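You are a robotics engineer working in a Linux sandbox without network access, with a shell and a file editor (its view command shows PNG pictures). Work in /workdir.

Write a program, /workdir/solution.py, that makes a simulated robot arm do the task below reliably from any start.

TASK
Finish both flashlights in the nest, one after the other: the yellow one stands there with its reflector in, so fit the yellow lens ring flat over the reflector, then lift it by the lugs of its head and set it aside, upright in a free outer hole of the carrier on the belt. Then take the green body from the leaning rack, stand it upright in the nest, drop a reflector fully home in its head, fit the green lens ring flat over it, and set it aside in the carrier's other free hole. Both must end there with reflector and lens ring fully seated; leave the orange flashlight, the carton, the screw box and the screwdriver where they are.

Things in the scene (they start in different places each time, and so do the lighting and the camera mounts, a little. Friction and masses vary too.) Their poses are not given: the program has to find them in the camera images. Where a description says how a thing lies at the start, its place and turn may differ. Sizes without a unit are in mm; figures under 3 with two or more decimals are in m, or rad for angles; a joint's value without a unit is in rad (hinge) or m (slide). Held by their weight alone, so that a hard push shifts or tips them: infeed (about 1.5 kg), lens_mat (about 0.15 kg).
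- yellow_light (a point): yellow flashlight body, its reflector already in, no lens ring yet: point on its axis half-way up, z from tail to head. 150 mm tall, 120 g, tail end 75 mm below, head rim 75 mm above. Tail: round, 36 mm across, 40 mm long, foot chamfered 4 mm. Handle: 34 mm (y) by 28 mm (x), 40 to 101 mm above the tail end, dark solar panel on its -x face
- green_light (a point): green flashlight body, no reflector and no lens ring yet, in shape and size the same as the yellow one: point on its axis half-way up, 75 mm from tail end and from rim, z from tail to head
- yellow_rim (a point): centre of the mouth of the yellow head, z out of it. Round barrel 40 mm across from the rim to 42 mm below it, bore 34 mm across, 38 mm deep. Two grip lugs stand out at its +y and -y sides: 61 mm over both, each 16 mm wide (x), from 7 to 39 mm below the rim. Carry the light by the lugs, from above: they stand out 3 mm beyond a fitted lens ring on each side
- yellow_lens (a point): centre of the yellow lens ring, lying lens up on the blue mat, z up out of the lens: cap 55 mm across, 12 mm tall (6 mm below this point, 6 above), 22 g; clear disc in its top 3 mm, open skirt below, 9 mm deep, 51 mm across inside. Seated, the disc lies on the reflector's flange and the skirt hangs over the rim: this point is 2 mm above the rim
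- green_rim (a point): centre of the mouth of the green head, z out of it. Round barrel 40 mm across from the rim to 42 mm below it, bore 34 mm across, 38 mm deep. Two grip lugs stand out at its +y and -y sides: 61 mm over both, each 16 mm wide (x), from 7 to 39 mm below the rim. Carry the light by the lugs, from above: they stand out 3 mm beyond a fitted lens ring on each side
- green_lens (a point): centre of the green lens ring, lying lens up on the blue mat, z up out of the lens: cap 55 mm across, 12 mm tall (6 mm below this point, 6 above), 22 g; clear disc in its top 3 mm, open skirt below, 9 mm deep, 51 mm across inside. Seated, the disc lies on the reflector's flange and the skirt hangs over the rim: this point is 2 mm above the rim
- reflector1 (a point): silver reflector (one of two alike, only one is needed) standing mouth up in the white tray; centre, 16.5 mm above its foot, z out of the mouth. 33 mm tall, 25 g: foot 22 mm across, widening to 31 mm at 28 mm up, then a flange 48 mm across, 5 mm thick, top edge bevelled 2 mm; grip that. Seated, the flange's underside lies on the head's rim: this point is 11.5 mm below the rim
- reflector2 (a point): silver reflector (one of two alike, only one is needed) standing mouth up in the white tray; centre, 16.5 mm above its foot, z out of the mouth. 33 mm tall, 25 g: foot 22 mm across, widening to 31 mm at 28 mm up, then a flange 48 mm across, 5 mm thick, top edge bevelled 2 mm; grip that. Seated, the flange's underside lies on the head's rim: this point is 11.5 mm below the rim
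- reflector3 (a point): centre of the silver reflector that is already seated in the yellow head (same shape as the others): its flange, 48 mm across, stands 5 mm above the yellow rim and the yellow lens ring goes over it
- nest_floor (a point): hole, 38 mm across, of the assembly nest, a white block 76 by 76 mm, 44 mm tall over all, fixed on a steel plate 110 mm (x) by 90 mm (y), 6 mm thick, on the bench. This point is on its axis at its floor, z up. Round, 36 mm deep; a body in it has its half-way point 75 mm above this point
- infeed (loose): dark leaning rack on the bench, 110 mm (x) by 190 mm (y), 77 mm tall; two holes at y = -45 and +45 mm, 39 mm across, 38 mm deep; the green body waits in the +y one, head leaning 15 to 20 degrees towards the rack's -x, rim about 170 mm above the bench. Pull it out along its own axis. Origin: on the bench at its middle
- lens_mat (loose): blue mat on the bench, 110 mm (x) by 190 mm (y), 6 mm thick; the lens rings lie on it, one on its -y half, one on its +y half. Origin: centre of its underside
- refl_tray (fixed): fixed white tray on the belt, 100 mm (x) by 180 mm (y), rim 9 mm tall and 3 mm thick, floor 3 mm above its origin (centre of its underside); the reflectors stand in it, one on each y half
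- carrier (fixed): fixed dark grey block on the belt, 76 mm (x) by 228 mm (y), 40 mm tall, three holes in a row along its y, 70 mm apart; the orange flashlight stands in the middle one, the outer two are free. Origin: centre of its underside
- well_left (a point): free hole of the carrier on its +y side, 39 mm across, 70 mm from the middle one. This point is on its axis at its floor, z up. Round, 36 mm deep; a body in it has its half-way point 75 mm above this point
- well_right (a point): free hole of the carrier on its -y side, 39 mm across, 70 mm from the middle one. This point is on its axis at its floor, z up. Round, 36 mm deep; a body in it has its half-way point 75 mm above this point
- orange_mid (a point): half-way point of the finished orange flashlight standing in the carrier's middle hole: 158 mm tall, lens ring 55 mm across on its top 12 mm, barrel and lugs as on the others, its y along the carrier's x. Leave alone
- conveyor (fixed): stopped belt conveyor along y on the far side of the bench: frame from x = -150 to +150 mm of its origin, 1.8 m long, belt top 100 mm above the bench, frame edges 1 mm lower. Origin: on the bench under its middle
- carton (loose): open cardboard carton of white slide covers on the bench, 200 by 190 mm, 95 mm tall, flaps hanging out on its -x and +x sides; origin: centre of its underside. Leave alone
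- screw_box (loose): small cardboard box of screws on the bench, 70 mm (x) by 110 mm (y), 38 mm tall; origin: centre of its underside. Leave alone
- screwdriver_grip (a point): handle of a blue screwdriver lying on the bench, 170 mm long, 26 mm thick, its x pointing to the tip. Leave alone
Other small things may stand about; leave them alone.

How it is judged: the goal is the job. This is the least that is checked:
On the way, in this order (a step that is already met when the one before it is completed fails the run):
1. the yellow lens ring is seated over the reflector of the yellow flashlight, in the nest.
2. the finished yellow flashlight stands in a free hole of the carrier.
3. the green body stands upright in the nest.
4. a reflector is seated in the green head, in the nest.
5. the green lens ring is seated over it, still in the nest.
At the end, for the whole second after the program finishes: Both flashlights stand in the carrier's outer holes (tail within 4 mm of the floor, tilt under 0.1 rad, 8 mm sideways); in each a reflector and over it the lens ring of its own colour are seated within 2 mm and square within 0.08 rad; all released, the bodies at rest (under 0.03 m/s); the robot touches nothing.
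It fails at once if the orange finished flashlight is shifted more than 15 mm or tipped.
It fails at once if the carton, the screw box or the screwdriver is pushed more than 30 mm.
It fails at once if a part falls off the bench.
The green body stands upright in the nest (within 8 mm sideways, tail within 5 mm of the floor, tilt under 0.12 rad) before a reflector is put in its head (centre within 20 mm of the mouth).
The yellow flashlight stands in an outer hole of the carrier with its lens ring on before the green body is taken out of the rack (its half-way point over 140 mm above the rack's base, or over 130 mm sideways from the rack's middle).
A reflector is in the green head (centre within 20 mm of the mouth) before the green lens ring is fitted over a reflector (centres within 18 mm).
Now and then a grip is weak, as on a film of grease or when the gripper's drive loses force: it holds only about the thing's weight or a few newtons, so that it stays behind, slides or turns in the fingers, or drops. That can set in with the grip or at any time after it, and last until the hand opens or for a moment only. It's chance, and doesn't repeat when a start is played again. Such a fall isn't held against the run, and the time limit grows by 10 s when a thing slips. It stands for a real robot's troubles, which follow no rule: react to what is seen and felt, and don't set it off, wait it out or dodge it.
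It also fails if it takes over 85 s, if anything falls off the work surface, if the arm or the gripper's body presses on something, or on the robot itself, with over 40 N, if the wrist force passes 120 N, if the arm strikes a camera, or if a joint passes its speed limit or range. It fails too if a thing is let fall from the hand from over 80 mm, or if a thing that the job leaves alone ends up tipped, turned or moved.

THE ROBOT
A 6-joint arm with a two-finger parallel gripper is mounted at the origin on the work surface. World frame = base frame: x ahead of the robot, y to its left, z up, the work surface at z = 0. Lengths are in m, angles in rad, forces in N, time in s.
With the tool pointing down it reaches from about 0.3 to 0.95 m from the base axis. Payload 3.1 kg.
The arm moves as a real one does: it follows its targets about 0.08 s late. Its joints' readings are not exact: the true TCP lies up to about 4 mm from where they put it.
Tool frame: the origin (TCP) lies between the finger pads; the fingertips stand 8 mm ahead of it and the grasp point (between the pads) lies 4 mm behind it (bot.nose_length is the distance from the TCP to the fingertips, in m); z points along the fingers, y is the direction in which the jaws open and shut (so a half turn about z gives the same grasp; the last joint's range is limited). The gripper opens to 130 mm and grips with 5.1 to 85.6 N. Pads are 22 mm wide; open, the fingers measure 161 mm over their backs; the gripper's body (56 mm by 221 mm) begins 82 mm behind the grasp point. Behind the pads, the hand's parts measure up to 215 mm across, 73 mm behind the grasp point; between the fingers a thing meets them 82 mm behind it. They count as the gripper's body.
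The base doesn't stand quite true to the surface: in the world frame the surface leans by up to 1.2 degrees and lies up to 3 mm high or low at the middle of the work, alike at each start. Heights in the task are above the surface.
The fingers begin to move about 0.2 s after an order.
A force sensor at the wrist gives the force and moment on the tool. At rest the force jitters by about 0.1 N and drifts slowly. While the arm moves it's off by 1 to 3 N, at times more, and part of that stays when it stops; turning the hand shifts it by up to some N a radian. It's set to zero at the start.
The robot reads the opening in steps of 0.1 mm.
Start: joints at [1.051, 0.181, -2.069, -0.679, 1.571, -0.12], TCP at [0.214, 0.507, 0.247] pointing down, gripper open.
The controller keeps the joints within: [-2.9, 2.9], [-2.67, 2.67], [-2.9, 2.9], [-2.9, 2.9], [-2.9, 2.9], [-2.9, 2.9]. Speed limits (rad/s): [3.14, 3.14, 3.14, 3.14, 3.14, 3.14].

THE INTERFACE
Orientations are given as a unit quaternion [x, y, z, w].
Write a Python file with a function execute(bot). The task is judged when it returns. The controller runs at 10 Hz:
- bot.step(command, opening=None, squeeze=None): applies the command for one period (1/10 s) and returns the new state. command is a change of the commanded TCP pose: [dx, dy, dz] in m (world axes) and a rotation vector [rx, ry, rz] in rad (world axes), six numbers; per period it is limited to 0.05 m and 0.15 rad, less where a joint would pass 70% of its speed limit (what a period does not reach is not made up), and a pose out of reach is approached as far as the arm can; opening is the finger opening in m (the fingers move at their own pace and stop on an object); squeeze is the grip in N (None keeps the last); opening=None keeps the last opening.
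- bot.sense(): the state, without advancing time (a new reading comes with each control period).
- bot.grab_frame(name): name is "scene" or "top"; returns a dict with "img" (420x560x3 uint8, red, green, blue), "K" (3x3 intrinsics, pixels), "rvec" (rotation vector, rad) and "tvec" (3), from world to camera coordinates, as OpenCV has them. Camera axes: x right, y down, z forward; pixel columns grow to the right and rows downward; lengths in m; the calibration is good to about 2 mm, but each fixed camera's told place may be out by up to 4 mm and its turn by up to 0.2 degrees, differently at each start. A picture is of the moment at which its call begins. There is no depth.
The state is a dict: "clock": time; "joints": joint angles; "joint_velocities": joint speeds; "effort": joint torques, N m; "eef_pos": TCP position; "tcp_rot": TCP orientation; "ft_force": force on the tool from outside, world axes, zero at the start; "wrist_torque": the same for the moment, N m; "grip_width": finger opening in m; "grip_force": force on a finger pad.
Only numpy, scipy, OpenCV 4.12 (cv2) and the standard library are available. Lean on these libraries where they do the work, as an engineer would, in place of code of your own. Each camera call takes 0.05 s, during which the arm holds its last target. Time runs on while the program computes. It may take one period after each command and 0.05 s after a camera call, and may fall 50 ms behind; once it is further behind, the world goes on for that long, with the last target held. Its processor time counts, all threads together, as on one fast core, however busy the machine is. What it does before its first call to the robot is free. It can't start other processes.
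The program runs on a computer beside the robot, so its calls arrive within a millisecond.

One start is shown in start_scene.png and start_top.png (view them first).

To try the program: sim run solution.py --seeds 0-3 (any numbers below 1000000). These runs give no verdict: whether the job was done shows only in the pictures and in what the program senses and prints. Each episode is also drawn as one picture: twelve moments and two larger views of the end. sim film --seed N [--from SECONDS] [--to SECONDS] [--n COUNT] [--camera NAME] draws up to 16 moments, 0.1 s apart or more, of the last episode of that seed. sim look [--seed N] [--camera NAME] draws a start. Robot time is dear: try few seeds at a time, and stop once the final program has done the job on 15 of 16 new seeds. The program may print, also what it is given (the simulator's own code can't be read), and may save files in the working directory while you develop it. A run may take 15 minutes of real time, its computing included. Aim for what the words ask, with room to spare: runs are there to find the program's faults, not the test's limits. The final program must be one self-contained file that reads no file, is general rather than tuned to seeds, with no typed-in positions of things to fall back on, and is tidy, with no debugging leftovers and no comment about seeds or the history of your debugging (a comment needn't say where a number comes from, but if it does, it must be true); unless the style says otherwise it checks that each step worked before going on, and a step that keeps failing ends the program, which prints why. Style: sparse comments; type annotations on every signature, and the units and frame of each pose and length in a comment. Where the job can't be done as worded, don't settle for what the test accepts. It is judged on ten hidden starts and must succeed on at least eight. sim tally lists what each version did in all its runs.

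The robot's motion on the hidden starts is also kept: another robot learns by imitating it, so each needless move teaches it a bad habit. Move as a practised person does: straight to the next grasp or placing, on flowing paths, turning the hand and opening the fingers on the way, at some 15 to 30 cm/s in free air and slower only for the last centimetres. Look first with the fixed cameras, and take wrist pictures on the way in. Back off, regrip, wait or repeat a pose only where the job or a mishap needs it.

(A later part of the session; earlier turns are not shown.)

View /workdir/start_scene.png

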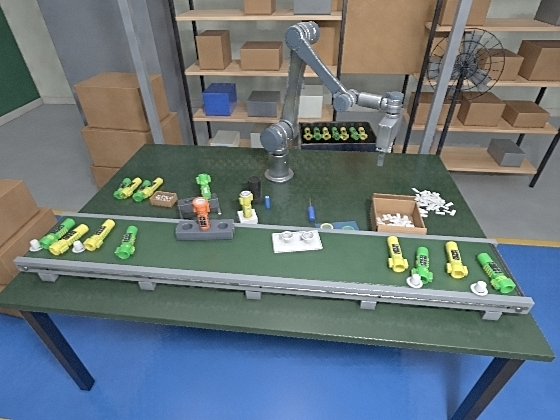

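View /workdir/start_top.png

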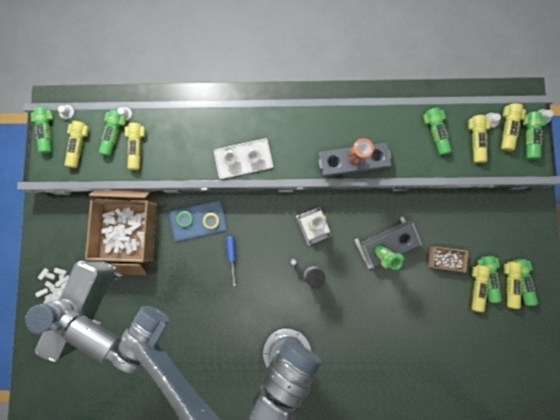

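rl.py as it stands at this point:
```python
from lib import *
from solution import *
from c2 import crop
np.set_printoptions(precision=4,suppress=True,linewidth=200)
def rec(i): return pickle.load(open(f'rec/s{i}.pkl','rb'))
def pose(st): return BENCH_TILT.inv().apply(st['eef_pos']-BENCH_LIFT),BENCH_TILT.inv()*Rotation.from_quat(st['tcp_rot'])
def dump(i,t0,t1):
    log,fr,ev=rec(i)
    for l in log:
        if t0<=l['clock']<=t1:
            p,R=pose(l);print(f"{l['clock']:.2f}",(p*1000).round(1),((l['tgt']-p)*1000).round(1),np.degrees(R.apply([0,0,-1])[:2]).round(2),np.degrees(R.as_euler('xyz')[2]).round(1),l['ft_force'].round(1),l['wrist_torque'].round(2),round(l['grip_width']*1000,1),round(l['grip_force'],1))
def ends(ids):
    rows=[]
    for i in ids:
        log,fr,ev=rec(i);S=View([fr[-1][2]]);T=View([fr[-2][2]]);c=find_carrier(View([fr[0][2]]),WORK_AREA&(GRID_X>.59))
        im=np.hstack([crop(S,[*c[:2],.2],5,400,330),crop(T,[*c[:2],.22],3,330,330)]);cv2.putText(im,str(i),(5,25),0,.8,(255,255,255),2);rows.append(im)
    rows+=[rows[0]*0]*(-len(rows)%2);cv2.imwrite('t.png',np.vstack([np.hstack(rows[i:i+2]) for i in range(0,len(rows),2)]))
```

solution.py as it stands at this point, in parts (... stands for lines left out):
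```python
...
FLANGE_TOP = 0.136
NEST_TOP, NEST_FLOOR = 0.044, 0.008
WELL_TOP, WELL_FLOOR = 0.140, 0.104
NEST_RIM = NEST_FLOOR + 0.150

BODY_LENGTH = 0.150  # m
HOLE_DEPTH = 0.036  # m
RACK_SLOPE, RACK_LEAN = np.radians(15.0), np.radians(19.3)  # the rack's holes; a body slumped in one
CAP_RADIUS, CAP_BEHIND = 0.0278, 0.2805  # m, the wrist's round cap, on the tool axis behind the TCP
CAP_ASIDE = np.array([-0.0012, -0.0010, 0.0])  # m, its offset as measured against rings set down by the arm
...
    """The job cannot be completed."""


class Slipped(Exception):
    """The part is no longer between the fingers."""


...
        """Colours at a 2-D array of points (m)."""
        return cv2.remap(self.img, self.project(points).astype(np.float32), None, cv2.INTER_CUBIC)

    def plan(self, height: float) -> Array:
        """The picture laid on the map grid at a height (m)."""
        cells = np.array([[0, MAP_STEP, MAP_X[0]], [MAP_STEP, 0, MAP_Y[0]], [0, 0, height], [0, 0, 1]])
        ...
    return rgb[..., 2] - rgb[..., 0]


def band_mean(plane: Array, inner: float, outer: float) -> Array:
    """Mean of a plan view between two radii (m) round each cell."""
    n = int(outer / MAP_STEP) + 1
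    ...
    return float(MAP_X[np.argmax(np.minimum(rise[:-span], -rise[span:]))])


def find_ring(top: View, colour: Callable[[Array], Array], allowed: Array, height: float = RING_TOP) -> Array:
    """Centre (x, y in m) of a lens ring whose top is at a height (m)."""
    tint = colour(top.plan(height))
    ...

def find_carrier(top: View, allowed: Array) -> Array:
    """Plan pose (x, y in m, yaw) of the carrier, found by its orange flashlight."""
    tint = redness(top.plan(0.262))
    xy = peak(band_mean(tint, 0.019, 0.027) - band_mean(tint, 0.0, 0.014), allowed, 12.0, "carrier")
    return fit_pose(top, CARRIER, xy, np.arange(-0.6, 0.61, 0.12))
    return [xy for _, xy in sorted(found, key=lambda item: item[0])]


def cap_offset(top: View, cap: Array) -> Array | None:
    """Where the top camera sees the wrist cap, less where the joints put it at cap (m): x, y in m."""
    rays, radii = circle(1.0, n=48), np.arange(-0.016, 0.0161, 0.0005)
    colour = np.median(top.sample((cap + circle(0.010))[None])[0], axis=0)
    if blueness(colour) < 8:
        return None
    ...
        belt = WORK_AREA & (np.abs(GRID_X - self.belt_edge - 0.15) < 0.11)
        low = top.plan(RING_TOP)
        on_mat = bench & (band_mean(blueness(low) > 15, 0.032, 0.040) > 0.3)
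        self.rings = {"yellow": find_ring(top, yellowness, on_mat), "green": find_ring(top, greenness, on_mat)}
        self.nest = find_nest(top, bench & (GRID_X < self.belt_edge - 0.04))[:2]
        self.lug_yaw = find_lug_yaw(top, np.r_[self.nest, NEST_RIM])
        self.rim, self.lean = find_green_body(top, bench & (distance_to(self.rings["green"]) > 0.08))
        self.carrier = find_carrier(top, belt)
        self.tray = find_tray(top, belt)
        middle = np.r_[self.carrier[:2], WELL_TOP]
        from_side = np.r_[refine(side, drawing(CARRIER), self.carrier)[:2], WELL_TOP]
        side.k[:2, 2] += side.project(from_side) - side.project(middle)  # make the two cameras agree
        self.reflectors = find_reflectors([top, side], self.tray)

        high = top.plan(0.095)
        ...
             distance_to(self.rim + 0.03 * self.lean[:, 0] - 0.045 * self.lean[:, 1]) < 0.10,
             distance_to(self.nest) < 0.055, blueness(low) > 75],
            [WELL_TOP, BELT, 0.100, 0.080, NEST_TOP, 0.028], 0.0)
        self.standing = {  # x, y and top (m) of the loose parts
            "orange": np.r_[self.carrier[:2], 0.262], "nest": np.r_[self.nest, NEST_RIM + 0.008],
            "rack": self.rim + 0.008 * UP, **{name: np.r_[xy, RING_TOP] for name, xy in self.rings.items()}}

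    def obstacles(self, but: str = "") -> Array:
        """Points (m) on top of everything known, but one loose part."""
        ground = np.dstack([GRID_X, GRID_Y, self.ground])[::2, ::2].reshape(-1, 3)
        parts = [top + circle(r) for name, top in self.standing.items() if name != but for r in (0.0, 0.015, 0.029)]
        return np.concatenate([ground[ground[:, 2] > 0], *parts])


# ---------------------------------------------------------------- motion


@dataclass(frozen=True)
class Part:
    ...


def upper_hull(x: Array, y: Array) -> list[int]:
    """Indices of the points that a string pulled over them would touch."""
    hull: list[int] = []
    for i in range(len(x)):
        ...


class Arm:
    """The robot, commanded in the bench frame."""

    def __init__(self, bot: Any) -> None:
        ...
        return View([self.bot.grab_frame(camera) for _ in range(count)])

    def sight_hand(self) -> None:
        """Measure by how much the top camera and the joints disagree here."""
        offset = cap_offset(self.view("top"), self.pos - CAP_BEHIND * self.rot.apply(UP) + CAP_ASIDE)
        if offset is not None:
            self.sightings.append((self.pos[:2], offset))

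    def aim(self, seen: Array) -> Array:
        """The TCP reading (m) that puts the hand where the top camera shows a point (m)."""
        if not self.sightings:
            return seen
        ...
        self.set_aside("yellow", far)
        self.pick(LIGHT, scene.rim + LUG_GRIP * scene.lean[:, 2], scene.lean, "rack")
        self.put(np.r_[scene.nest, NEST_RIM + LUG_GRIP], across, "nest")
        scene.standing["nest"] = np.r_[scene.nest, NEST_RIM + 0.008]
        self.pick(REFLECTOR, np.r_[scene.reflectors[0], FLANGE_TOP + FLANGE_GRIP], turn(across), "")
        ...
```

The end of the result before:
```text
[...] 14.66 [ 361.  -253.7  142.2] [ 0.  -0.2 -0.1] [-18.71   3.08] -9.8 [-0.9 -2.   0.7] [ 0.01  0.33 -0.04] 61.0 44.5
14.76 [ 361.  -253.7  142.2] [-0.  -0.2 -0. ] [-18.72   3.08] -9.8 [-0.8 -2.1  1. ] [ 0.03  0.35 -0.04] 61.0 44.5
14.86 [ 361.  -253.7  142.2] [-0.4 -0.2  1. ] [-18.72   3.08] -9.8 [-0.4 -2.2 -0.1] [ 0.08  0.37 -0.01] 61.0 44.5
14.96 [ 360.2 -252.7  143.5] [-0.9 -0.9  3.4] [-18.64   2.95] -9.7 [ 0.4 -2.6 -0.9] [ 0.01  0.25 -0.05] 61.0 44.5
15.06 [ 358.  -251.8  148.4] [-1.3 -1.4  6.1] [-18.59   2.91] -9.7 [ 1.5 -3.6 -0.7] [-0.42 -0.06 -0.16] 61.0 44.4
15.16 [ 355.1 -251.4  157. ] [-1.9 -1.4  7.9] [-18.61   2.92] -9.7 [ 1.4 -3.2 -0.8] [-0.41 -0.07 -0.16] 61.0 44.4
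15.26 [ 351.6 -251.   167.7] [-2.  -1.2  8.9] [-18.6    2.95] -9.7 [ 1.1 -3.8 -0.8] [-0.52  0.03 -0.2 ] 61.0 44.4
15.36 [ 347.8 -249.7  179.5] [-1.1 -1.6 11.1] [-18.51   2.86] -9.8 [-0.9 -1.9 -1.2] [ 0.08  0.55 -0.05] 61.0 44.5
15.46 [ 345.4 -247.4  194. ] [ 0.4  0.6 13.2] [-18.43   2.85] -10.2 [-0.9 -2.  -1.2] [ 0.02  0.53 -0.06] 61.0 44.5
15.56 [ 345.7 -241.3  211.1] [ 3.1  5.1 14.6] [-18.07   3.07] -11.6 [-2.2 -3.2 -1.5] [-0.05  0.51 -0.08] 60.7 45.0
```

```bash
cd /workdir; cat > rg.py <<'E'
from rl import *
import solution as m
F=pickle.load(open('data/fine.pkl','rb'));rows=[];E=[]
def radial(T,xy,col):
    def res(p):
        g=col(T.sample(np.r_[xy+p/1000,.017]+circle(1.,n=36)[:,None]*np.arange(.012,.033,.002)[:,None]));return (g-g.mean(0)).ravel()
    return xy+least_squares(lambda p:res(p-100),[100,100.],diff_step=3e-3,loss='soft_l1',f_scale=3).x/1000-.1
for i in range(30):
    T=View(load(i)['top'][:2]);e=[]
    for k,col in(('y',yellowness),('g',greenness)):
        a=find_ring(T,col,distance_to(F[i][k])<.02);b=radial(T,a,col);e+=list((a-b)*1000)
    E.append(e);rows.append(crop(T,[*a,.018],10,240,240,[circle(.0275,.018)+[*a,0],circle(.002,.018)+[*b,0]]))
print(np.round(E,1).T);cv2.imwrite('t.png',np.vstack([np.hstack(rows[i:i+6]) for i in range(0,30,6)]))
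E
python3 rg.py
```

View /workdir/t.png

```text
[[-0.7 -0.3  0.4  0.9 -0.4  0.  -0.6  1.1 -0.1 -0.1 -0.4 -0.2  0.6  0.4  0.7  0.7  0.2 -0.3 -0.8  0.2 -0.2  1.   0.7  1.1  0.3 -1.2 -0.2  1.6  1.3  0.7]
 [ 0.2  0.7  1.5  1.2  0.6  0.8 -0.3  0.7 -1.2  0.3  0.6 -0.9 -1.6  1.3 -1.  -0.  -0.5  1.1 -0.3 -1.2 -0.8 -0.   0.2  0.   1.1 -0.2  0.   0.6 -1.2  0.3]
 [ 1.3 -0.9  0.1 -2.  -0.2 -0.1 -0.8  1.5 -1.2  0.2 -1.4 -1.   0.7  0.3  1.3  1.  -0.1 -0.6 -0.8  0.5 -0.9  1.3 -0.1  0.9  0.4  0.4 -1.1  1.1  1.7  0.4]
 [ 1.   0.3  0.4  1.4  0.   0.9 -0.5  0.3 -0.8  1.2 -0.1 -0.5 -1.2 -0.7 -0.1 -0.9 -1.3  1.9  0.3  0.1 -0.9  0.5  0.7 -0.5  1.6 -0.9 -0.5  0.5 -1.   0.7]]
```

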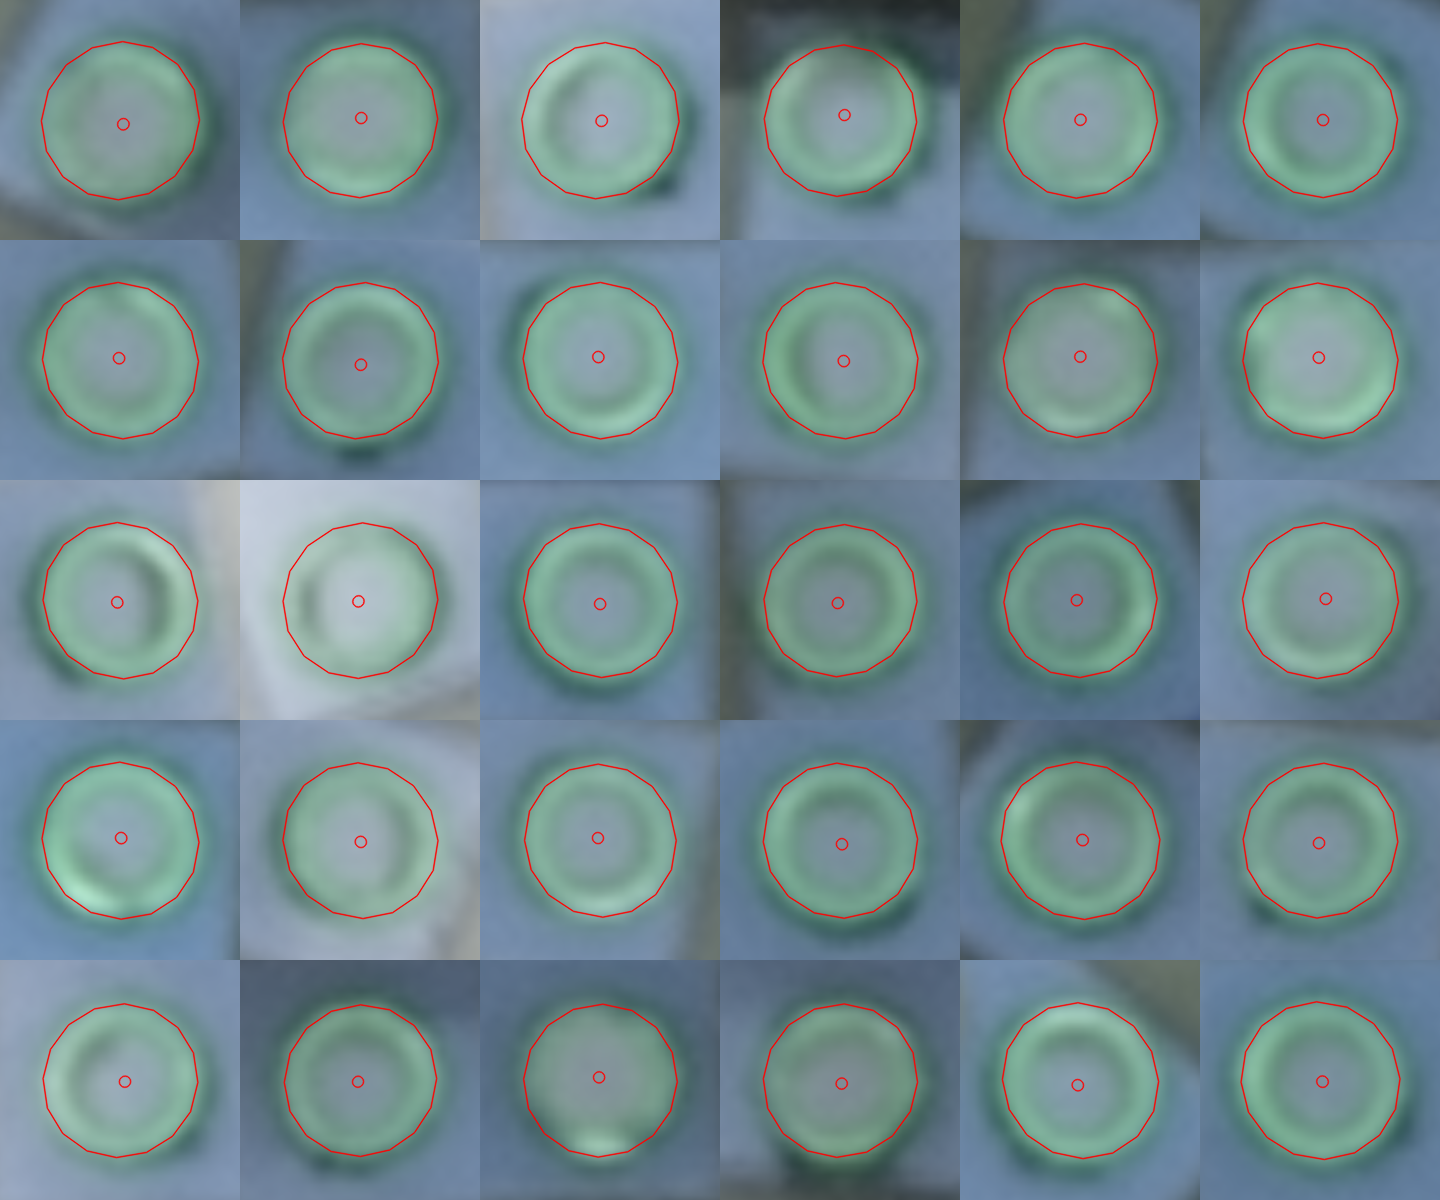

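```bash
cd /workdir; python3 - <<'E'
s=open('solution.py').read()
s=s[:s.index("\n\n# ---------------------------------------------------------------- motion")]
s=s.replace('''def cap_offset(top: View, cap: Array) -> Array | None:
    """Where the top camera sees the wrist cap, less where the joints put it at cap (m): x, y in m."""
    rays, radii = circle(1.0, n=48), np.arange(-0.016, 0.0161, 0.0005)
    colour = np.median(top.sample((cap + circle(0.010))[None])[0], axis=0)''','''def cap_offset(top: View, tcp: Array, rot: Rotation) -> Array | None:
    """Where the top camera sees the wrist cap, less where a TCP reading (m) puts it: x, y in m."""
    cap = tcp - CAP_BEHIND * rot.apply(UP) + CAP_ASIDE
    rays, radii = rot.apply(circle(1.0, n=48)), np.arange(-0.016, 0.0161, 0.0005)
    colour = np.median(top.sample((cap + 0.010 * rays)[None])[0], axis=0)''')
s=s.replace('''class Slipped(Exception):
    """The part is no longer between the fingers."""''','''class Slipped(Exception):
    """The fingers have lost their hold on the part."""''')
s=s.replace("NEST_RIM = NEST_FLOOR + 0.150\n","NEST_RIM, WELL_RIM = 0.158, 0.254  # of a body standing there\n")
s=s.replace("BODY_LENGTH = 0.150  # m\nHOLE_DEPTH = 0.036  # m\n","FLANGE_RISE, LENS_RISE = 0.005, 0.008  # m, top of a seated reflector and lens ring above the rim\n")
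s=s.replace("top.plan(0.262)","top.plan(WELL_RIM + LENS_RISE)").replace("np.r_[self.carrier[:2], 0.262]","np.r_[self.carrier[:2], WELL_RIM + LENS_RISE]").replace("NEST_RIM + 0.008]","NEST_RIM + LENS_RISE]")
s=s.replace('''        side.k[:2, 2] += side.project(from_side) - side.project(middle)  # make the two cameras agree
''','''        self.side_shift = side.project(from_side) - side.project(middle)  # px, makes the two cameras agree
        side.k[:2, 2] += self.side_shift
''')
s=s.replace('''        self.rings = {"yellow": find_ring(top, yellowness, on_mat), "green": find_ring(top, greenness, on_mat)}
        self.nest = find_nest(top, bench & (GRID_X < self.belt_edge - 0.04))[:2]
        self.lug_yaw = find_lug_yaw(top, np.r_[self.nest, NEST_RIM])
        self.rim, self.lean = find_green_body(top, bench & (distance_to(self.rings["green"]) > 0.08))
        self.carrier = find_carrier(top, belt)
        self.tray = find_tray(top, belt)
''','''        rings = {colour: np.r_[find_ring(top, tint, on_mat, RING_TOP), RING_TOP] for colour, tint in TINTS.items()}
        self.nest = find_nest(top, bench & (GRID_X < self.belt_edge - 0.04))[:2]  # x, y in m
        self.lug_yaw = find_lug_yaw(top, np.r_[self.nest, NEST_RIM])
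        self.rim, self.lean = find_green_body(top, bench & (distance_to(rings["green"]) > 0.08))  # m, matrix
        self.carrier, self.tray = find_carrier(top, belt), find_tray(top, belt)  # x, y in m, yaw
''')
s=s.replace("self.reflectors = find_reflectors([top, side], self.tray)","self.reflectors = find_reflectors([top, side], self.tray)  # x, y in m")
a=s.index("        self.standing = {");b=s.index("    def obstacles(")
s=s[:a]+'''        self.tops = {  # m, centre of the top of each loose part
            "orange": np.r_[self.carrier[:2], WELL_RIM + LENS_RISE], "nest": np.r_[self.nest, NEST_RIM + LENS_RISE],
            "rack": self.rim + 0.008 * UP, **rings}

'''+s[b:]
s=s.replace("self.standing.items()","self.tops.items()")
s=s.replace("height: float = RING_TOP) -> Array:","height: float) -> Array:")
s=s.replace('''def band_mean(''','''TINTS = {"yellow": yellowness, "green": greenness}


def band_mean(''',1)
s+='''
    def find_dropped_ring(self, top: View, colour: str, near: Array) -> None:
        """Look for a lens ring that fell at a place (m) and note where it lies."""
        allowed = (distance_to(near) < 0.25) & (self.ground < 0.03)
        for name, part in self.tops.items():
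            allowed &= (distance_to(part) > 0.05) | (name == colour)
        xy = find_ring(top, TINTS[colour], allowed, RING_TOP)
        on_mat = np.mean(blueness(top.sample((np.r_[xy, 0.006] + circle(0.036))[None])) > 15) > 0.5
        height = RING_TOP if on_mat else RING_TOP - 0.006
        self.tops[colour] = np.r_[find_ring(top, TINTS[colour], distance_to(xy) < 0.01, height), height]

    def shows_finished(self, side: View, colour: str, well: Array) -> bool:
        """Whether a flashlight with its lens ring on stands in the hole at a place (m)."""
        side.k[:2, 2] += self.side_shift
        ring = well + [[0.0, y, WELL_RIM + z] for y in (-0.023, 0.023) for z in (0.004, 0.007)]
        handle = well + [[0.014, 0.0, z] for z in np.linspace(0.15, 0.19, 4)]
        return bool(TINTS[colour](side.sample(np.array([ring, handle]))).mean(axis=1).min() > 15)
'''
open('vision.txt','w').write(s)
E
cat > motion.txt <<'E'


# ---------------------------------------------------------------- motion


@dataclass(frozen=True)
class Part:
    """How a part is handled; lengths in m."""

    name: str
    width: float  # between the pads
    opening: float  # to pass over it
    squeeze: float  # N
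    grip: float  # TCP above its top, or above a body's rim
    hang: float  # its lowest point below the TCP
    lead: float  # height above its seat at which it may first touch
    play: float  # height above its seat up to which a firm stop counts as seated
    lift: float  # straight pull that frees it
    clear: float  # straight retreat that frees the fingers


LENS = Part("lens ring", 0.0545, 0.074, 20.0, -0.002, 0.010, 0.009, 0.0035, 0.025, 0.035)
REFLECTOR = Part("reflector", 0.047, 0.072, 15.0, 0.0, 0.033, 0.028, 0.0035, 0.025, 0.035)
LIGHT = Part("flashlight", 0.061, 0.082, 45.0, -0.030, 0.120, 0.036, 0.025, 0.050, 0.075)

START_TCP = np.array([0.214, 0.507, 0.247])  # m, base frame: the controller's target at the start
CRUISE, TURN_RATE = 0.28, 1.1  # m/s, rad/s
SENSOR_BEHIND = 0.200  # m, from the TCP to the point about which the wrist moment is given
TRIES = 4


def upper_hull(x: Array, y: Array) -> list[int]:
    """Indices of the points that a string pulled over them would touch."""
    hull: list[int] = []
    for i in range(len(x)):
        while len(hull) > 1 and ((y[hull[-1]] - y[hull[-2]]) * (x[i] - x[hull[-2]])
                                 <= (y[i] - y[hull[-2]]) * (x[hull[-1]] - x[hull[-2]]) + 1e-9):
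            hull.pop()
        hull.append(i)
    return hull


def route(corners: Array, hang: float, obstacles: Array) -> Array:
    """TCP waypoints (m) over some corners (m), arched so that the hand and a load hanging by hang (m) go clear."""
    along = np.r_[0.0, np.cumsum(np.linalg.norm(np.diff(corners[:, :2], axis=0), axis=1) + 1e-6)]
    s = np.union1d(np.linspace(0.0, along[-1], 25), along)
    path = np.column_stack([np.interp(s, along, corners[:, i]) for i in range(3)])
    gap = np.hypot(path[:, :1] - obstacles[:, 0], path[:, 1:2] - obstacles[:, 1])
    below = np.select([gap < 0.034, gap < 0.070, gap < 0.140], [hang, min(hang, 0.033), -0.069], -np.inf)
    unmapped = np.minimum(0.15 + hang, np.minimum(corners[0, 2] + s, corners[-1, 2] + s[-1] - s))
    need = np.maximum((obstacles[:, 2] + below).max(axis=1) + 0.028, unmapped)
    need[[0, -1]] = np.maximum(need[[0, -1]], corners[[0, -1], 2])
    hull = upper_hull(s, need)
    path[:, 2] = np.interp(s, s[hull], need[hull])
    return path


def smoothed(ticks: Array, times: Array, values: Array) -> Array:
    """A piecewise linear course at some ticks (s), with its corners rounded over half a second."""
    window = np.hanning(15)[1:-1]
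    return np.interp(ticks[:, None] + np.linspace(-0.25, 0.25, 13), times, values) @ window / window.sum()


class Arm:
    """The robot, commanded in the bench frame."""

    def __init__(self, bot: Any) -> None:
        self.bot = bot
        state = bot.sense()
        self.read(state)
        self.target = BENCH_TILT.inv().apply(START_TCP - BENCH_LIFT)  # m, commanded TCP
        self.target_rot = BENCH_TILT.inv() * Rotation.from_euler("xz", [np.pi, state["joints"][0] - self.wrist])
        self.held: Part | None = None
        self.leave = 0.0  # m, straight way out along the tool axis that the next move begins with
        self.sightings: list[tuple[Array, Array]] = []  # TCP place and the top camera's offset there, x, y in m

    def read(self, state: dict[str, Any]) -> None:
        self.pos = BENCH_TILT.inv().apply(state["eef_pos"] - BENCH_LIFT)  # m, TCP
        self.rot = BENCH_TILT.inv() * Rotation.from_quat(state["tcp_rot"])
        self.force, self.moment = BENCH_TILT.inv().apply([state["ft_force"], state["wrist_torque"]])
        self.width, self.grip, self.wrist = state["grip_width"], state["grip_force"], state["joints"][5]

    def step(self, pos: Array, rot: Rotation, opening: float | None = None, squeeze: float | None = None) -> None:
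        """Command a TCP pose (m) and finger opening (m) for one period."""
        change = BENCH_TILT.apply([pos - self.target, (rot * self.target_rot.inv()).as_rotvec()])
        self.target, self.target_rot = pos, rot
        self.read(self.bot.step(change.ravel(), opening, squeeze))
        if np.linalg.norm(self.force) > 80.0:
            raise Failure("the hand has run into something")
        if self.held and self.width < self.held.width - 0.003:
            raise Slipped

    def view(self, camera: str, count: int = 1) -> View:
        return View([self.bot.grab_frame(camera) for _ in range(count)])

    def sight_hand(self) -> None:
        """Measure by how much the top camera and the joints disagree here."""
        offset = cap_offset(self.view("top"), self.pos, self.rot)
        if offset is not None:
            self.sightings.append((self.pos[:2], offset))

    def aim(self, seen: Array) -> Array:
        """The TCP reading (m) that puts the hand where the top camera shows a point (m)."""
        if not self.sightings:
            return seen
        places, offsets = map(np.array, zip(*self.sightings))
        weights = (np.sum((places - seen[:2]) ** 2, axis=1) + 0.10 ** 2) ** -2
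        return seen - np.r_[np.average(offsets, axis=0, weights=weights), 0.0]

    def facing(self, upright: Array, at: Array) -> Rotation:
        """The tool rotation, of the two that grip a part with this rotation matrix at a place (m), that turns less."""
        def cost(rot: Rotation) -> float:
            yaw = (rot * self.target_rot.inv()).as_rotvec()[2]
            swing = np.arctan2(at[1], at[0]) - np.arctan2(self.pos[1], self.pos[0])
            return abs(yaw) + 10 * (abs(self.wrist + swing - yaw) > 2.5)

        return min((Rotation.from_matrix(upright * flip) for flip in ([1, -1, -1], [-1, 1, -1])), key=cost)

    def give(self, rest: Array, axis: Array) -> Array:
        """A step (m) across an axis that yields to the force beyond rest."""
        push = self.force - rest
        push -= axis * (push @ axis)
        size = np.linalg.norm(push) + 1e-9
        return push / size * np.clip((size - 1.0) * 0.00015, 0.0, 0.0015)

    def travel(self, seen: Array, rot: Rotation, obstacles: Array, opening: float | None = None,
               via: Sequence[Array] = ()) -> None:
        """One flowing move to a seen point (m): out along the tool axis, over, and in along it again.

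        The hand is sighted on the way in. With a part in hand it arrives still moving slowly, ready to seat it.
        """
        part, out, back = self.held, -self.target_rot.apply(UP), -rot.apply(UP)
        goal = self.aim(seen)
        free, over_goal = self.target + self.leave * out, goal + (0.030 if part else 0.055) * back
        arch = route(np.array([free, *via, over_goal]), part.hang if part else 0.008, obstacles)
        points = np.vstack([self.target, free, arch, over_goal, goal + 0.018 * back, goal])
        speeds = np.r_[0.09 if part else 0.2, np.full(len(arch) + 1, CRUISE), 0.12, 0.055]
        spans = np.linalg.norm(np.diff(points, axis=0), axis=1) / speeds + 1e-6
        spans[2:-3] *= max(1.0, (rot * self.target_rot.inv()).magnitude() / TURN_RATE / spans[2:-3].sum())
        times = np.r_[0.0, np.cumsum(spans)]
        freed, closing_in, end = times[1], times[-2] - 0.12, times[-1]

        ticks = np.arange(-PERIOD, end + (0.0 if part else 0.25), PERIOD)
        turned = np.clip(smoothed(ticks, times[[2, -4]], np.array([0.0, 1.0])), 0.0, 1.0)
        rots = Slerp([0.0, 1.0], Rotation.concatenate([self.target_rot, rot]))(turned)
        points, times = np.vstack([points, goal - (0.02 if part else 0.0) * back]), np.r_[times, end + 1.0]
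        path = np.column_stack([smoothed(ticks, times, column) for column in points.T])

        nudge, wanted, rest, sighted = np.zeros(3), np.zeros(3), self.force, False
        for tick, point, point_rot in zip(ticks, path, rots):
            if part and tick < freed:
                if self.grip < 0.4 * part.squeeze:
                    raise Slipped
                nudge = nudge + self.give(rest, out)
            else:
                nudge = nudge + 0.7 * (wanted - nudge)
            self.step(point + nudge, point_rot, opening if tick > freed else None)
            if sighted and (self.force - rest) @ back > 6.0:
                self.step(self.pos + 0.003 * back, rot)  # touched early: ease off
                self.step(self.target, rot)
                return
            if not sighted and tick > closing_in:
                self.sight_hand()
                wanted, rest, sighted = self.aim(seen) - goal, self.force, True

    def glide(self, goal: Array, pace: float = 0.10, opening: float | None = None) -> bool:
        """A short straight move to a TCP reading (m) at a mean pace (m/s); False if it is stopped by a touch."""
        start, rest = self.target, self.force
        count = int(np.linalg.norm(goal - start) / (pace * PERIOD)) + 2
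        for share in (1 - np.cos(np.linspace(0, np.pi, count + 1)[1:])) / 2:
            self.step(start + share * (goal - start), self.target_rot, opening)
            if goal[2] < start[2] and self.force[2] - rest[2] > 5.0:
                self.step(self.pos, self.target_rot)
                return False
        return True

    def close_on(self, part: Part) -> bool:
        """Grip, yielding sideways to a part that cannot move; True if the width is the part's."""
        axis, rest = self.target_rot.apply(UP), self.force
        for tick in range(12):
            before = self.width
            if tick == 2:  # at rest and not yet touching, so the reading shows the controller's true target
                self.target, self.target_rot = self.pos, self.rot
            self.step(self.target + self.give(rest, axis), self.target_rot, 0.0, part.squeeze)
            if tick > 2 and (before - self.width < 0.0005 or self.width < part.width - 0.01):
                break
        if not -0.002 < self.width - part.width < 0.004:
            self.release(part, part.opening)
            return False
        self.held, self.leave = part, part.lift
        return True

    def release(self, part: Part, opening: float) -> None:
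        """Take the load off and open the fingers to a width (m)."""
        self.held, self.leave = None, part.clear
        unloaded = np.r_[self.target[:2], max(self.target[2], self.pos[2] - 0.0003)]
        for _ in range(10):
            self.step(unloaded, self.target_rot, opening)
            if self.width > opening - 0.010:
                return
        raise Failure("the fingers do not open")

    def regrip(self, part: Part, at: Array, rot: Rotation) -> bool:
        """After a slip, set down what is still held and grip afresh at a TCP pose (m) just below."""
        self.held = None
        if self.width > 0.04:
            self.glide(at, 0.04)
        self.release(part, part.opening)
        self.step(self.target, rot)
        return self.glide(at) and self.close_on(part)

    def lower(self, seat: float, rest: Array, rest_moment: Array) -> Array | None:
        """Feel the held part down to a TCP height (m): None once seated, else where (x, y in m from its axis) it rests."""
        part, loaded = self.held, []
        for _ in range(60):
            left, push = self.pos[2] - seat, self.force - rest
            if left < 0.003 and push[2] > 3.0 or left < -0.004:
                return None
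            loaded = loaded + [np.r_[left, push, self.moment - rest_moment]] if push[2] > 3.0 else []
            if len(loaded) > 5 and loaded[-6][0] - left < 0.0004:
                if left < part.play:
                    return None
                _, fx, fy, fz, mx, my, _ = np.mean(loaded[-5:], axis=0)
                lever = SENSOR_BEHIND + part.hang
                return np.array([-my - lever * fx, mx - lever * fy]) / fz
            ahead = self.target[2] - seat
            entering = part is not REFLECTOR and ahead > part.lead - 0.006
            speed = 0.02 if entering else np.clip(4.0 * ahead, 0.015, 0.06)
            drop = min(speed * PERIOD, 0.001 if push[2] > 3.0 else 0.006) * np.clip((9.5 - push[2]) / 8.0, -1.0, 1.0)
            self.step(self.target + self.give(rest, UP) - drop * UP, self.target_rot)
        raise Failure(f"the {part.name} never reaches its seat")

    def seat(self, height: float) -> None:
        """Seat the held part with the TCP at a height (m); if it lands on an edge, lift and shift away from that."""
        rest, rest_moment = self.force, self.moment
        for attempt in range(7):
            place = self.target[:2]
            edge = self.lower(height, rest, rest_moment)
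            if edge is None:
                return
            above = max(self.pos[2], height + self.held.lead) + 0.002
            shift = (0.003 if attempt % 2 else 0.0045) * edge / np.linalg.norm(edge)
            self.glide(np.r_[self.target[:2], above])
            self.glide(np.r_[place - shift, above])
        raise Failure(f"the {self.held.name} does not go in")


# ---------------------------------------------------------------- the job


class Job:
    def __init__(self, bot: Any) -> None:
        self.arm = Arm(bot)
        self.scene = Scene(self.arm.view("top", 2), self.arm.view("scene", 2))
        self.across = self.scene.carrier[2] + np.pi / 2  # the yaw that keeps the fingers out of the carrier's row

    def free_yaw(self, part: Part, top: Array, name: str, liked: float) -> float:
        """The yaw near liked at which fingers and hand have room round a part whose top is at a place (m)."""
        points = self.scene.obstacles(but=name) - top
        points = points[np.hypot(*points[:, :2].T) < 0.16]

        def room(yaw: float, half: Array, above: float) -> float:
            outside = np.abs(points[points[:, 2] > above] @ turn(yaw))[:, :2] - half
            return float(outside.max(axis=1).min(initial=1.0))

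        def cost(yaw: float) -> float:
            fingers = room(yaw, np.array([0.012, part.opening / 2 + 0.016]), -0.012)
            hand = room(yaw, np.array([0.028, 0.111]), 0.058)
            return abs(yaw - liked) + 150 * (max(0.0, 0.012 - fingers) + max(0.0, 0.015 - hand))

        return min(liked + np.radians(np.arange(-90, 90, 5)), key=cost)

    def reach(self, part: Part, top: Array, upright: Array) -> None:
        """Bring the open fingers round a part with its top at a place (m) and this rotation matrix."""
        at = top + part.grip * upright[:, 2]
        self.arm.travel(at, self.arm.facing(upright, at), self.scene.obstacles(), part.opening)

    def carry(self, part: Part, top: Array, yaw: float, name: str, via: Sequence[Array] = ()) -> bool:
        """Grip the part between the fingers and seat it with its top at a place (m); False if it is lost."""
        arm, at = self.arm, top + part.grip * UP
        if part is LIGHT:  # a push on the tail springs the arm outwards, so enter on the near side
            at = at - 0.001 * np.r_[top[:2], 0.0] / np.linalg.norm(top[:2])
        self.scene.tops.pop(name, None)
        home, home_rot, rot = arm.target, arm.target_rot, arm.facing(turn(yaw), at)
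        held, arrived = arm.close_on(part), False
        for _ in range(TRIES):
            if not held:
                return False
            try:
                if not arrived:
                    arm.travel(at + (part.lead + 0.003) * UP, rot, self.scene.obstacles(), via=via)
                elif part is LENS:
                    arm.glide(arm.target + part.lead * UP)
                arm.seat(at[2])
                arm.release(part, REFLECTOR.opening if part is REFLECTOR else LIGHT.opening)
                return True
            except Slipped:
                arm.held = None
                way = home_rot.inv().apply(arm.pos - home)
                arrived = np.linalg.norm((arm.pos - arm.aim(at))[:2]) < 0.012
                print(f"the {part.name} slipped")
                if arrived:
                    held = arm.regrip(part, arm.aim(at), rot)
                elif np.hypot(way[0], way[1]) < 0.012:
                    held = arm.regrip(part, home, home_rot)
                else:
                    arm.release(part, part.opening)
                    held = False
        raise Failure(f"the {part.name} keeps slipping")

    def look_again(self) -> View:
        """Swing the arm off the place where it is and take a picture from above."""
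        arm = self.arm
        swing = turn(-np.copysign(0.6, arm.pos[1]))
        clear = swing @ np.r_[arm.pos[:2], 0.30]
        yaw = arm.rot.as_euler("xyz")[2]
        arm.travel(clear, arm.facing(turn(yaw), clear), self.scene.obstacles(), LIGHT.opening)
        arm.leave = 0.0
        return arm.view("top", 2)

    def fit_ring(self, colour: str, yaw: float) -> None:
        scene = self.scene
        for attempt in range(TRIES):
            if attempt:
                lost_at = self.arm.pos
                scene.find_dropped_ring(self.look_again(), colour, lost_at)
            top = scene.tops[colour]
            self.reach(LENS, top, turn(self.free_yaw(LENS, top, colour, yaw)))
            if self.carry(LENS, np.r_[scene.nest, NEST_RIM + LENS_RISE], yaw, colour):
                return
        raise Failure(f"the {colour} lens ring cannot be carried to the nest")

    def stand_green_body(self) -> None:
        scene = self.scene
        for attempt in range(TRIES):
            if attempt:
                rim, scene.lean = find_green_body(self.look_again(), distance_to(scene.rim) < 0.05)
                if np.linalg.norm(rim - scene.rim) > 0.02:
                    raise Failure("the green body has fallen over")
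                scene.rim, scene.tops["rack"] = rim, rim + 0.008 * UP
            self.reach(LIGHT, scene.rim, scene.lean)
            if not attempt:
                self.check_finished("yellow")
            if self.carry(LIGHT, np.r_[scene.nest, NEST_RIM], self.across, "rack"):
                scene.tops["nest"] = np.r_[scene.nest, NEST_RIM + LENS_RISE]
                return
        raise Failure("the green body cannot be carried to the nest")

    def fit_reflector(self) -> None:
        for xy in self.scene.reflectors:
            top = np.r_[xy, FLANGE_TOP]
            self.reach(REFLECTOR, top, turn(self.across))
            if self.carry(REFLECTOR, np.r_[self.scene.nest, NEST_RIM + FLANGE_RISE], self.across, ""):
                return
        raise Failure("both reflectors are lost")

    def set_aside(self, colour: str, well: Array) -> None:
        """Slide the open fingers from the ring down to the lugs and carry the light to the hole at a place (m)."""
        arm, scene = self.arm, self.scene
        arm.glide(arm.aim(np.r_[scene.nest, NEST_RIM + LIGHT.grip]))
        top, way = well + WELL_RIM * UP, well[:2] - scene.nest
        behind_orange = (scene.carrier[:2] - well[:2]) @ way < -0.010 * np.linalg.norm(way)
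        via = [top - 0.085 * turn(scene.carrier[2])[:, 0]] if behind_orange else []
        if not self.carry(LIGHT, top, self.across, "nest", via):
            raise Failure(f"the {colour} flashlight is not in the hand")
        scene.tops[f"{colour} light"] = top + LENS_RISE * UP

    def check_finished(self, colour: str) -> None:
        well = self.scene.tops[f"{colour} light"] * [1, 1, 0]
        if not self.scene.shows_finished(self.arm.view("scene"), colour, well):
            raise Failure(f"the {colour} flashlight is not seen in the carrier with its lens ring on")

    def run(self) -> None:
        scene = self.scene
        near, far = sorted(placed(WELLS, scene.carrier), key=lambda well: np.linalg.norm(well[:2] - scene.tray[:2]))
        self.fit_ring("yellow", scene.lug_yaw)
        self.set_aside("yellow", far)
        self.stand_green_body()
        self.fit_reflector()
        self.fit_ring("green", self.across)
        self.set_aside("green", near)
        self.arm.glide(self.arm.target + 0.09 * UP, 0.15)
        self.check_finished("green")


def execute(bot: Any) -> None:
    try:
        Job(bot).run()
    except Failure as failure:
        print(f"stopped: {failure}")
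    else:
        print("both flashlights are finished and stand in the carrier")
E
cat vision.txt motion.txt > solution.py
cat > fake.py <<'E'
# kinematic dry run on recorded start pictures: path clearances and speeds
from rl import *
import solution as m,sys
class Bot:
    def __init__(s,d): s.d=d;s.p=START_TCP.copy();s.R=Rotation.from_euler('xz',[np.pi,1.171]);s.w=.13;s.n=0;s.log=[];s.q6=-.12;s.yaw=1.171;s.o=.13;s.pm=s.p.copy()
    def sense(s): return dict(eef_pos=s.pm.copy(),tcp_rot=s.R.as_quat(),ft_force=np.array([0,0,s.f()]),wrist_torque=np.zeros(3),grip_width=s.w,grip_force=45.,joints=[1.051,0,0,0,0,s.q6])
    def f(s): return 0.
    def step(s,c,o=None,q=None):
        s.pm=s.p+.28*c[:3];s.p=s.p+c[:3];s.R=Rotation.from_rotvec(c[3:])*s.R;s.yaw+=c[5];s.q6=np.arctan2(s.p[1],s.p[0])-.12-s.yaw
        if o is not None: s.w=o if o>0 else {20.:.0545,15.:.047,45.:.061}[q]
        s.log.append((pose(s.sense()),s.w,job.arm.held,dict(job.scene.tops),np.linalg.norm(c[:3]),np.linalg.norm(c[3:]),s.q6,PH[0]));return s.sense()
    def grab_frame(s,n): return s.d[n][0]
m.cap_offset=lambda *a:None;Job.check_finished=lambda *a:None
PH=[''];tr=Arm.travel
def t2(self,*a,**k):
    PH[0]='T';tr(self,*a,**k);PH[0]=''
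Arm.travel=t2
def sd(P,c,h):
    q=np.abs(P-c)-h;return (np.linalg.norm(np.maximum(q,0),axis=1)+np.minimum(q.max(1),0))
for i in range(30):
    b=Bot(load(i));job=Job(b);sc=job.scene
    g=np.dstack([GRID_X,GRID_Y,sc.ground])[::2,::2].reshape(-1,3);g=g[g[:,2]>0];g[(g[:,0]>sc.belt_edge)&(np.hypot(*(g[:,:2]-sc.carrier[:2]).T)>.12)&(np.hypot(*(g[:,:2]-sc.tray[:2]).T)>.09),2]=.1
    job.run();best={}
    for k,((p,R),w,held,tops,v,r,q6,ph) in enumerate(b.log):
        if ph!='T':continue
        for name,P in [('ground',g)]+[(n,np.concatenate([t-[0,0,z]+circle(.0275 if z<.045 else .018) for z in np.arange(0,min(t[2],.12),.008)])) for n,t in tops.items()]:
            L=R.inv().apply(P-p);L[:,1]=abs(L[:,1])
            D={'hand':min(sd(L,[0,0,-.14],[.028,.111,.055]).min(),sd(L,[0,0,-.08],[.02,w/2+.043,.005]).min())}
            axial=name!='ground' and np.hypot(*(tops[name][:2]-p[:2]))<.018
            if name!='ground' and not axial or name=='ground' and p[2]>.2: D['fing']=sd(L,[0,w/2+.008,-.035],[.011,.008,.043]).min()
            if name!='ground' and axial and not held: D['fing_ax']=sd(L,[0,w/2+.008,-.035],[.011,.008,.043]).min()
            if held is LIGHT and k>0:
                near=min(np.hypot(*(p[:2]-c[:2])) for c in[sc.nest,*placed(WELLS,sc.carrier)])<.006 or abs(R.apply(UP)[2])<.955
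                if not near or name!='ground': D['load']=np.maximum(np.hypot(L[:,0],L[:,1])-np.where(L[:,2]<.012,.03,.018),abs(L[:,2]-.04)-.08).min()
            for a,x in D.items():
                if x<best.get(a,(9,))[0]: best[a]=(round(float(x),3),name,k)
    print(i,len(b.log),best,'v',round(max(l[4] for l in b.log),3),round(max(l[5] for l in b.log),3),'q6',round(max(abs(l[6]) for l in b.log),2),'turn',round(sum(l[5] for l in b.log),1))
E
export OMP_NUM_THREADS=1 OPENBLAS_NUM_THREADS=1; python3 fake.py
python3 - <<'E'
from rl import *
for i in (0,1,2,3,4,6,7,8,9,11,12,13):
    log,fr,ev=rec(i);s=Scene(View([f[2] for f in fr[:2]]),View([f[2] for f in fr[2:4]]));near,far=sorted(placed(WELLS,s.carrier),key=lambda w:np.linalg.norm(w[:2]-s.tray[:2]));o=[]
    for c,w,f,dz in(('yellow',far,fr[-1],0),('green',near,fr[-1],0),('yellow',far,fr[2],0),('green',near,fr[2],0),('yellow',np.r_[s.nest,-.096],fr[2],0)):
        v=View([f[2]]);v.k[:2,2]+=s.side_shift
        ring = w + [[0.0, y, WELL_RIM + z] for y in (-0.023, 0.023) for z in (0.004, 0.007)];handle = w + [[0.014, 0.0, z] for z in np.linspace(0.15, 0.19, 4)]
        o.append(TINTS[c](v.sample(np.array([ring,handle]))).mean(1).round())
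    print(i,*o)
E
```

```text
0 396 {'hand': (0.029, 'rack', 159), 'fing': (0.016, 'green', 20), 'fing_ax': (0.009, 'nest', 265), 'load': (0.012, 'orange', 102)} v 0.028 0.11 q6 2.01 turn 5.0
1 377 {'hand': (0.007, 'ground', 26), 'fing': (0.022, 'nest', 201), 'fing_ax': (0.009, 'nest', 260), 'load': (0.013, 'orange', 350)} v 0.028 0.109 q6 1.81 turn 5.2
2 386 {'hand': (0.029, 'rack', 149), 'fing': (0.02, 'rack', 140), 'fing_ax': (0.009, 'nest', 264), 'load': (0.013, 'orange', 94)} v 0.028 0.11 q6 2.42 turn 5.4
3 410 {'hand': (0.013, 'ground', 25), 'fing': (0.014, 'green', 26), 'fing_ax': (0.008, 'nest', 275), 'load': (0.012, 'orange', 100)} v 0.028 0.11 q6 1.95 turn 8.3
4 384 {'hand': (0.017, 'ground', 285), 'fing': (0.019, 'green', 21), 'fing_ax': (0.009, 'nest', 255), 'load': (0.013, 'orange', 355)} v 0.028 0.11 q6 2.42 turn 5.2
5 419 {'hand': (0.018, 'ground', 40), 'fing': (0.022, 'nest', 240), 'fing_ax': (0.008, 'nest', 297), 'load': (0.012, 'orange', 122)} v 0.028 0.11 q6 2.16 turn 9.1
6 409 {'hand': (0.023, 'ground', 313), 'fing': (0.015, 'green', 39), 'fing_ax': (0.009, 'nest', 283), 'load': (0.012, 'orange', 118)} v 0.028 0.11 q6 2.19 turn 5.4
7 379 {'hand': (0.029, 'rack', 144), 'fing': (0.022, 'nest', 201), 'fing_ax': (0.009, 'nest', 262), 'load': (0.013, 'orange', 352)} v 0.028 0.097 q6 2.29 turn 5.0
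8 405 {'hand': (0.015, 'ground', 49), 'fing': (0.022, 'nest', 233), 'fing_ax': (0.008, 'nest', 286), 'load': (0.012, 'orange', 124)} v 0.028 0.11 q6 2.21 turn 7.4
9 396 {'hand': (0.029, 'rack', 165), 'fing': (0.019, 'green', 35), 'fing_ax': (0.008, 'nest', 276), 'load': (0.012, 'orange', 114)} v 0.028 0.11 q6 1.66 turn 5.1
10 377 {'hand': (0.016, 'nest', 35), 'fing': (0.018, 'green', 21), 'fing_ax': (0.009, 'nest', 259), 'load': (0.013, 'orange', 349)} v 0.028 0.11 q6 2.21 turn 5.7
11 406 {'hand': (0.022, 'ground', 41), 'fing': (0.021, 'nest', 220), 'fing_ax': (0.008, 'nest', 283), 'load': (0.012, 'orange', 118)} v 0.028 0.1 q6 1.75 turn 6.0
12 403 {'hand': (0.022, 'ground', 308), 'fing': (0.019, 'green', 41), 'fing_ax': (0.008, 'nest', 279), 'load': (0.012, 'orange', 111)} v 0.028 0.11 q6 1.67 turn 6.0
13 405 {'hand': (0.029, 'rack', 158), 'fing': (0.017, 'green', 18), 'fing_ax': (0.008, 'nest', 266), 'load': (0.012, 'orange', 104)} v 0.028 0.11 q6 2.28 turn 6.2
14 427 {'hand': (0.005, 'ground', 329), 'fing': (0.019, 'green', 42), 'fing_ax': (0.009, 'nest', 292), 'load': (0.012, 'orange', 118)} v 0.028 0.11 q6 2.03 turn 7.9
15 387 {'hand': (0.001, 'ground', 285), 'fing': (0.022, 'nest', 201), 'fing_ax': (0.008, 'nest', 259), 'load': (0.012, 'orange', 97)} v 0.028 0.11 q6 2.28 turn 6.9
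16 387 {'hand': (0.017, 'ground', 26), 'fing': (0.022, 'nest', 212), 'fing_ax': (0.008, 'nest', 271), 'load': (0.012, 'orange', 104)} v 0.028 0.11 q6 1.95 turn 7.4
17 411 {'hand': (0.01, 'ground', 21), 'fing': (0.023, 'yellow light', 135), 'fing_ax': (0.009, 'nest', 278), 'load': (0.012, 'orange', 109)} v 0.028 0.11 q6 1.86 turn 5.3
18 431 {'hand': (0.029, 'rack', 161), 'fing': (0.015, 'green', 35), 'fing_ax': (0.008, 'nest', 272), 'load': (0.012, 'orange', 114)} v 0.028 0.11 q6 5.68 turn 11.8
19 410 {'hand': (0.029, 'rack', 174), 'fing': (0.017, 'green', 36), 'fing_ax': (0.008, 'nest', 280), 'load': (0.012, 'orange', 116)} v 0.028 0.103 q6 2.34 turn 6.0
20 396 {'hand': (0.029, 'rack', 158), 'fing': (0.018, 'green', 36), 'fing_ax': (0.008, 'nest', 274), 'load': (0.013, 'orange', 368)} v 0.028 0.108 q6 2.46 turn 4.9
21 401 {'hand': (0.017, 'ground', 304), 'fing': (0.022, 'nest', 223), 'fing_ax': (0.009, 'nest', 276), 'load': (0.013, 'orange', 372)} v 0.028 0.11 q6 1.75 turn 5.7
22 409 {'hand': (0.016, 'ground', 317), 'fing': (0.022, 'nest', 232), 'fing_ax': (0.008, 'nest', 290), 'load': (0.012, 'orange', 120)} v 0.028 0.108 q6 2.46 turn 5.0
23 399 {'hand': (0.015, 'ground', 19), 'fing': (0.022, 'nest', 217), 'fing_ax': (0.008, 'nest', 269), 'load': (0.012, 'orange', 103)} v 0.028 0.11 q6 1.91 turn 5.6
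24 387 {'hand': (0.01, 'ground', 294), 'fing': (0.009, 'green', 29), 'fing_ax': (0.009, 'nest', 265), 'load': (0.012, 'orange', 102)} v 0.028 0.102 q6 2.0 turn 7.6
25 400 {'hand': (0.022, 'ground', 303), 'fing': (0.008, 'green', 27), 'fing_ax': (0.008, 'nest', 273), 'load': (0.012, 'orange', 103)} v 0.028 0.11 q6 2.07 turn 7.8
26 382 {'hand': (0.02, 'ground', 292), 'fing': (0.022, 'nest', 213), 'fing_ax': (0.009, 'nest', 267), 'load': (0.012, 'orange', 101)} v 0.028 0.11 q6 1.76 turn 6.5
27 389 {'hand': (0.012, 'ground', 22), 'fing': (0.023, 'yellow light', 132), 'fing_ax': (0.009, 'nest', 270), 'load': (0.012, 'orange', 105)} v 0.028 0.11 q6 1.97 turn 7.5
28 421 {'hand': (0.024, 'ground', 315), 'fing': (0.015, 'green', 39), 'fing_ax': (0.008, 'nest', 287), 'load': (0.012, 'orange', 119)} v 0.028 0.11 q6 2.43 turn 6.0
29 411 {'hand': (0.013, 'ground', 321), 'fing': (0.022, 'nest', 237), 'fing_ax': (0.008, 'nest', 296), 'load': (0.012, 'orange', 124)} v 0.028 0.11 q6 2.21 turn 6.0
0 [39. 39.] [38. 40.] [ -3. -15.] [12.  1.] [-1. 52.]
1 [47. 51.] [20. 40.] [ -5. -13.] [12. -2.] [-3. 56.]
2 [49. 65.] [46. 52.] [ -2. -13.] [9. 2.] [ 1. 64.]
3 [37. 84.] [30. 66.] [ -0. -12.] [21.  3.] [15. 75.]
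4 [26. 34.] [18. 26.] [-4. -5.] [3. 1.] [-1.  4.]
6 [14. 39.] [16. 33.] [-22.  -6.] [4. 0.] [ 2. 35.]
7 [50. 89.] [39. 67.] [-10. -16.] [20. -1.] [ 0. 53.]
8 [36. 37.] [34. 34.] [  3. -11.] [12.  2.] [-5. 44.]
9 [25. 45.] [45. 47.] [ -4. -13.] [11. -2.] [ 2. 44.]
11 [39. 36.] [13. 40.] [ -5. -11.] [ 9. -1.] [ 1. 54.]
12 [26. 50.] [35. 45.] [-32. -13.] [21.  2.] [ 1. 67.]
13 [35. 46.] [47. 45.] [ -6. -18.] [1. 0.] [ 1. 44.]
```

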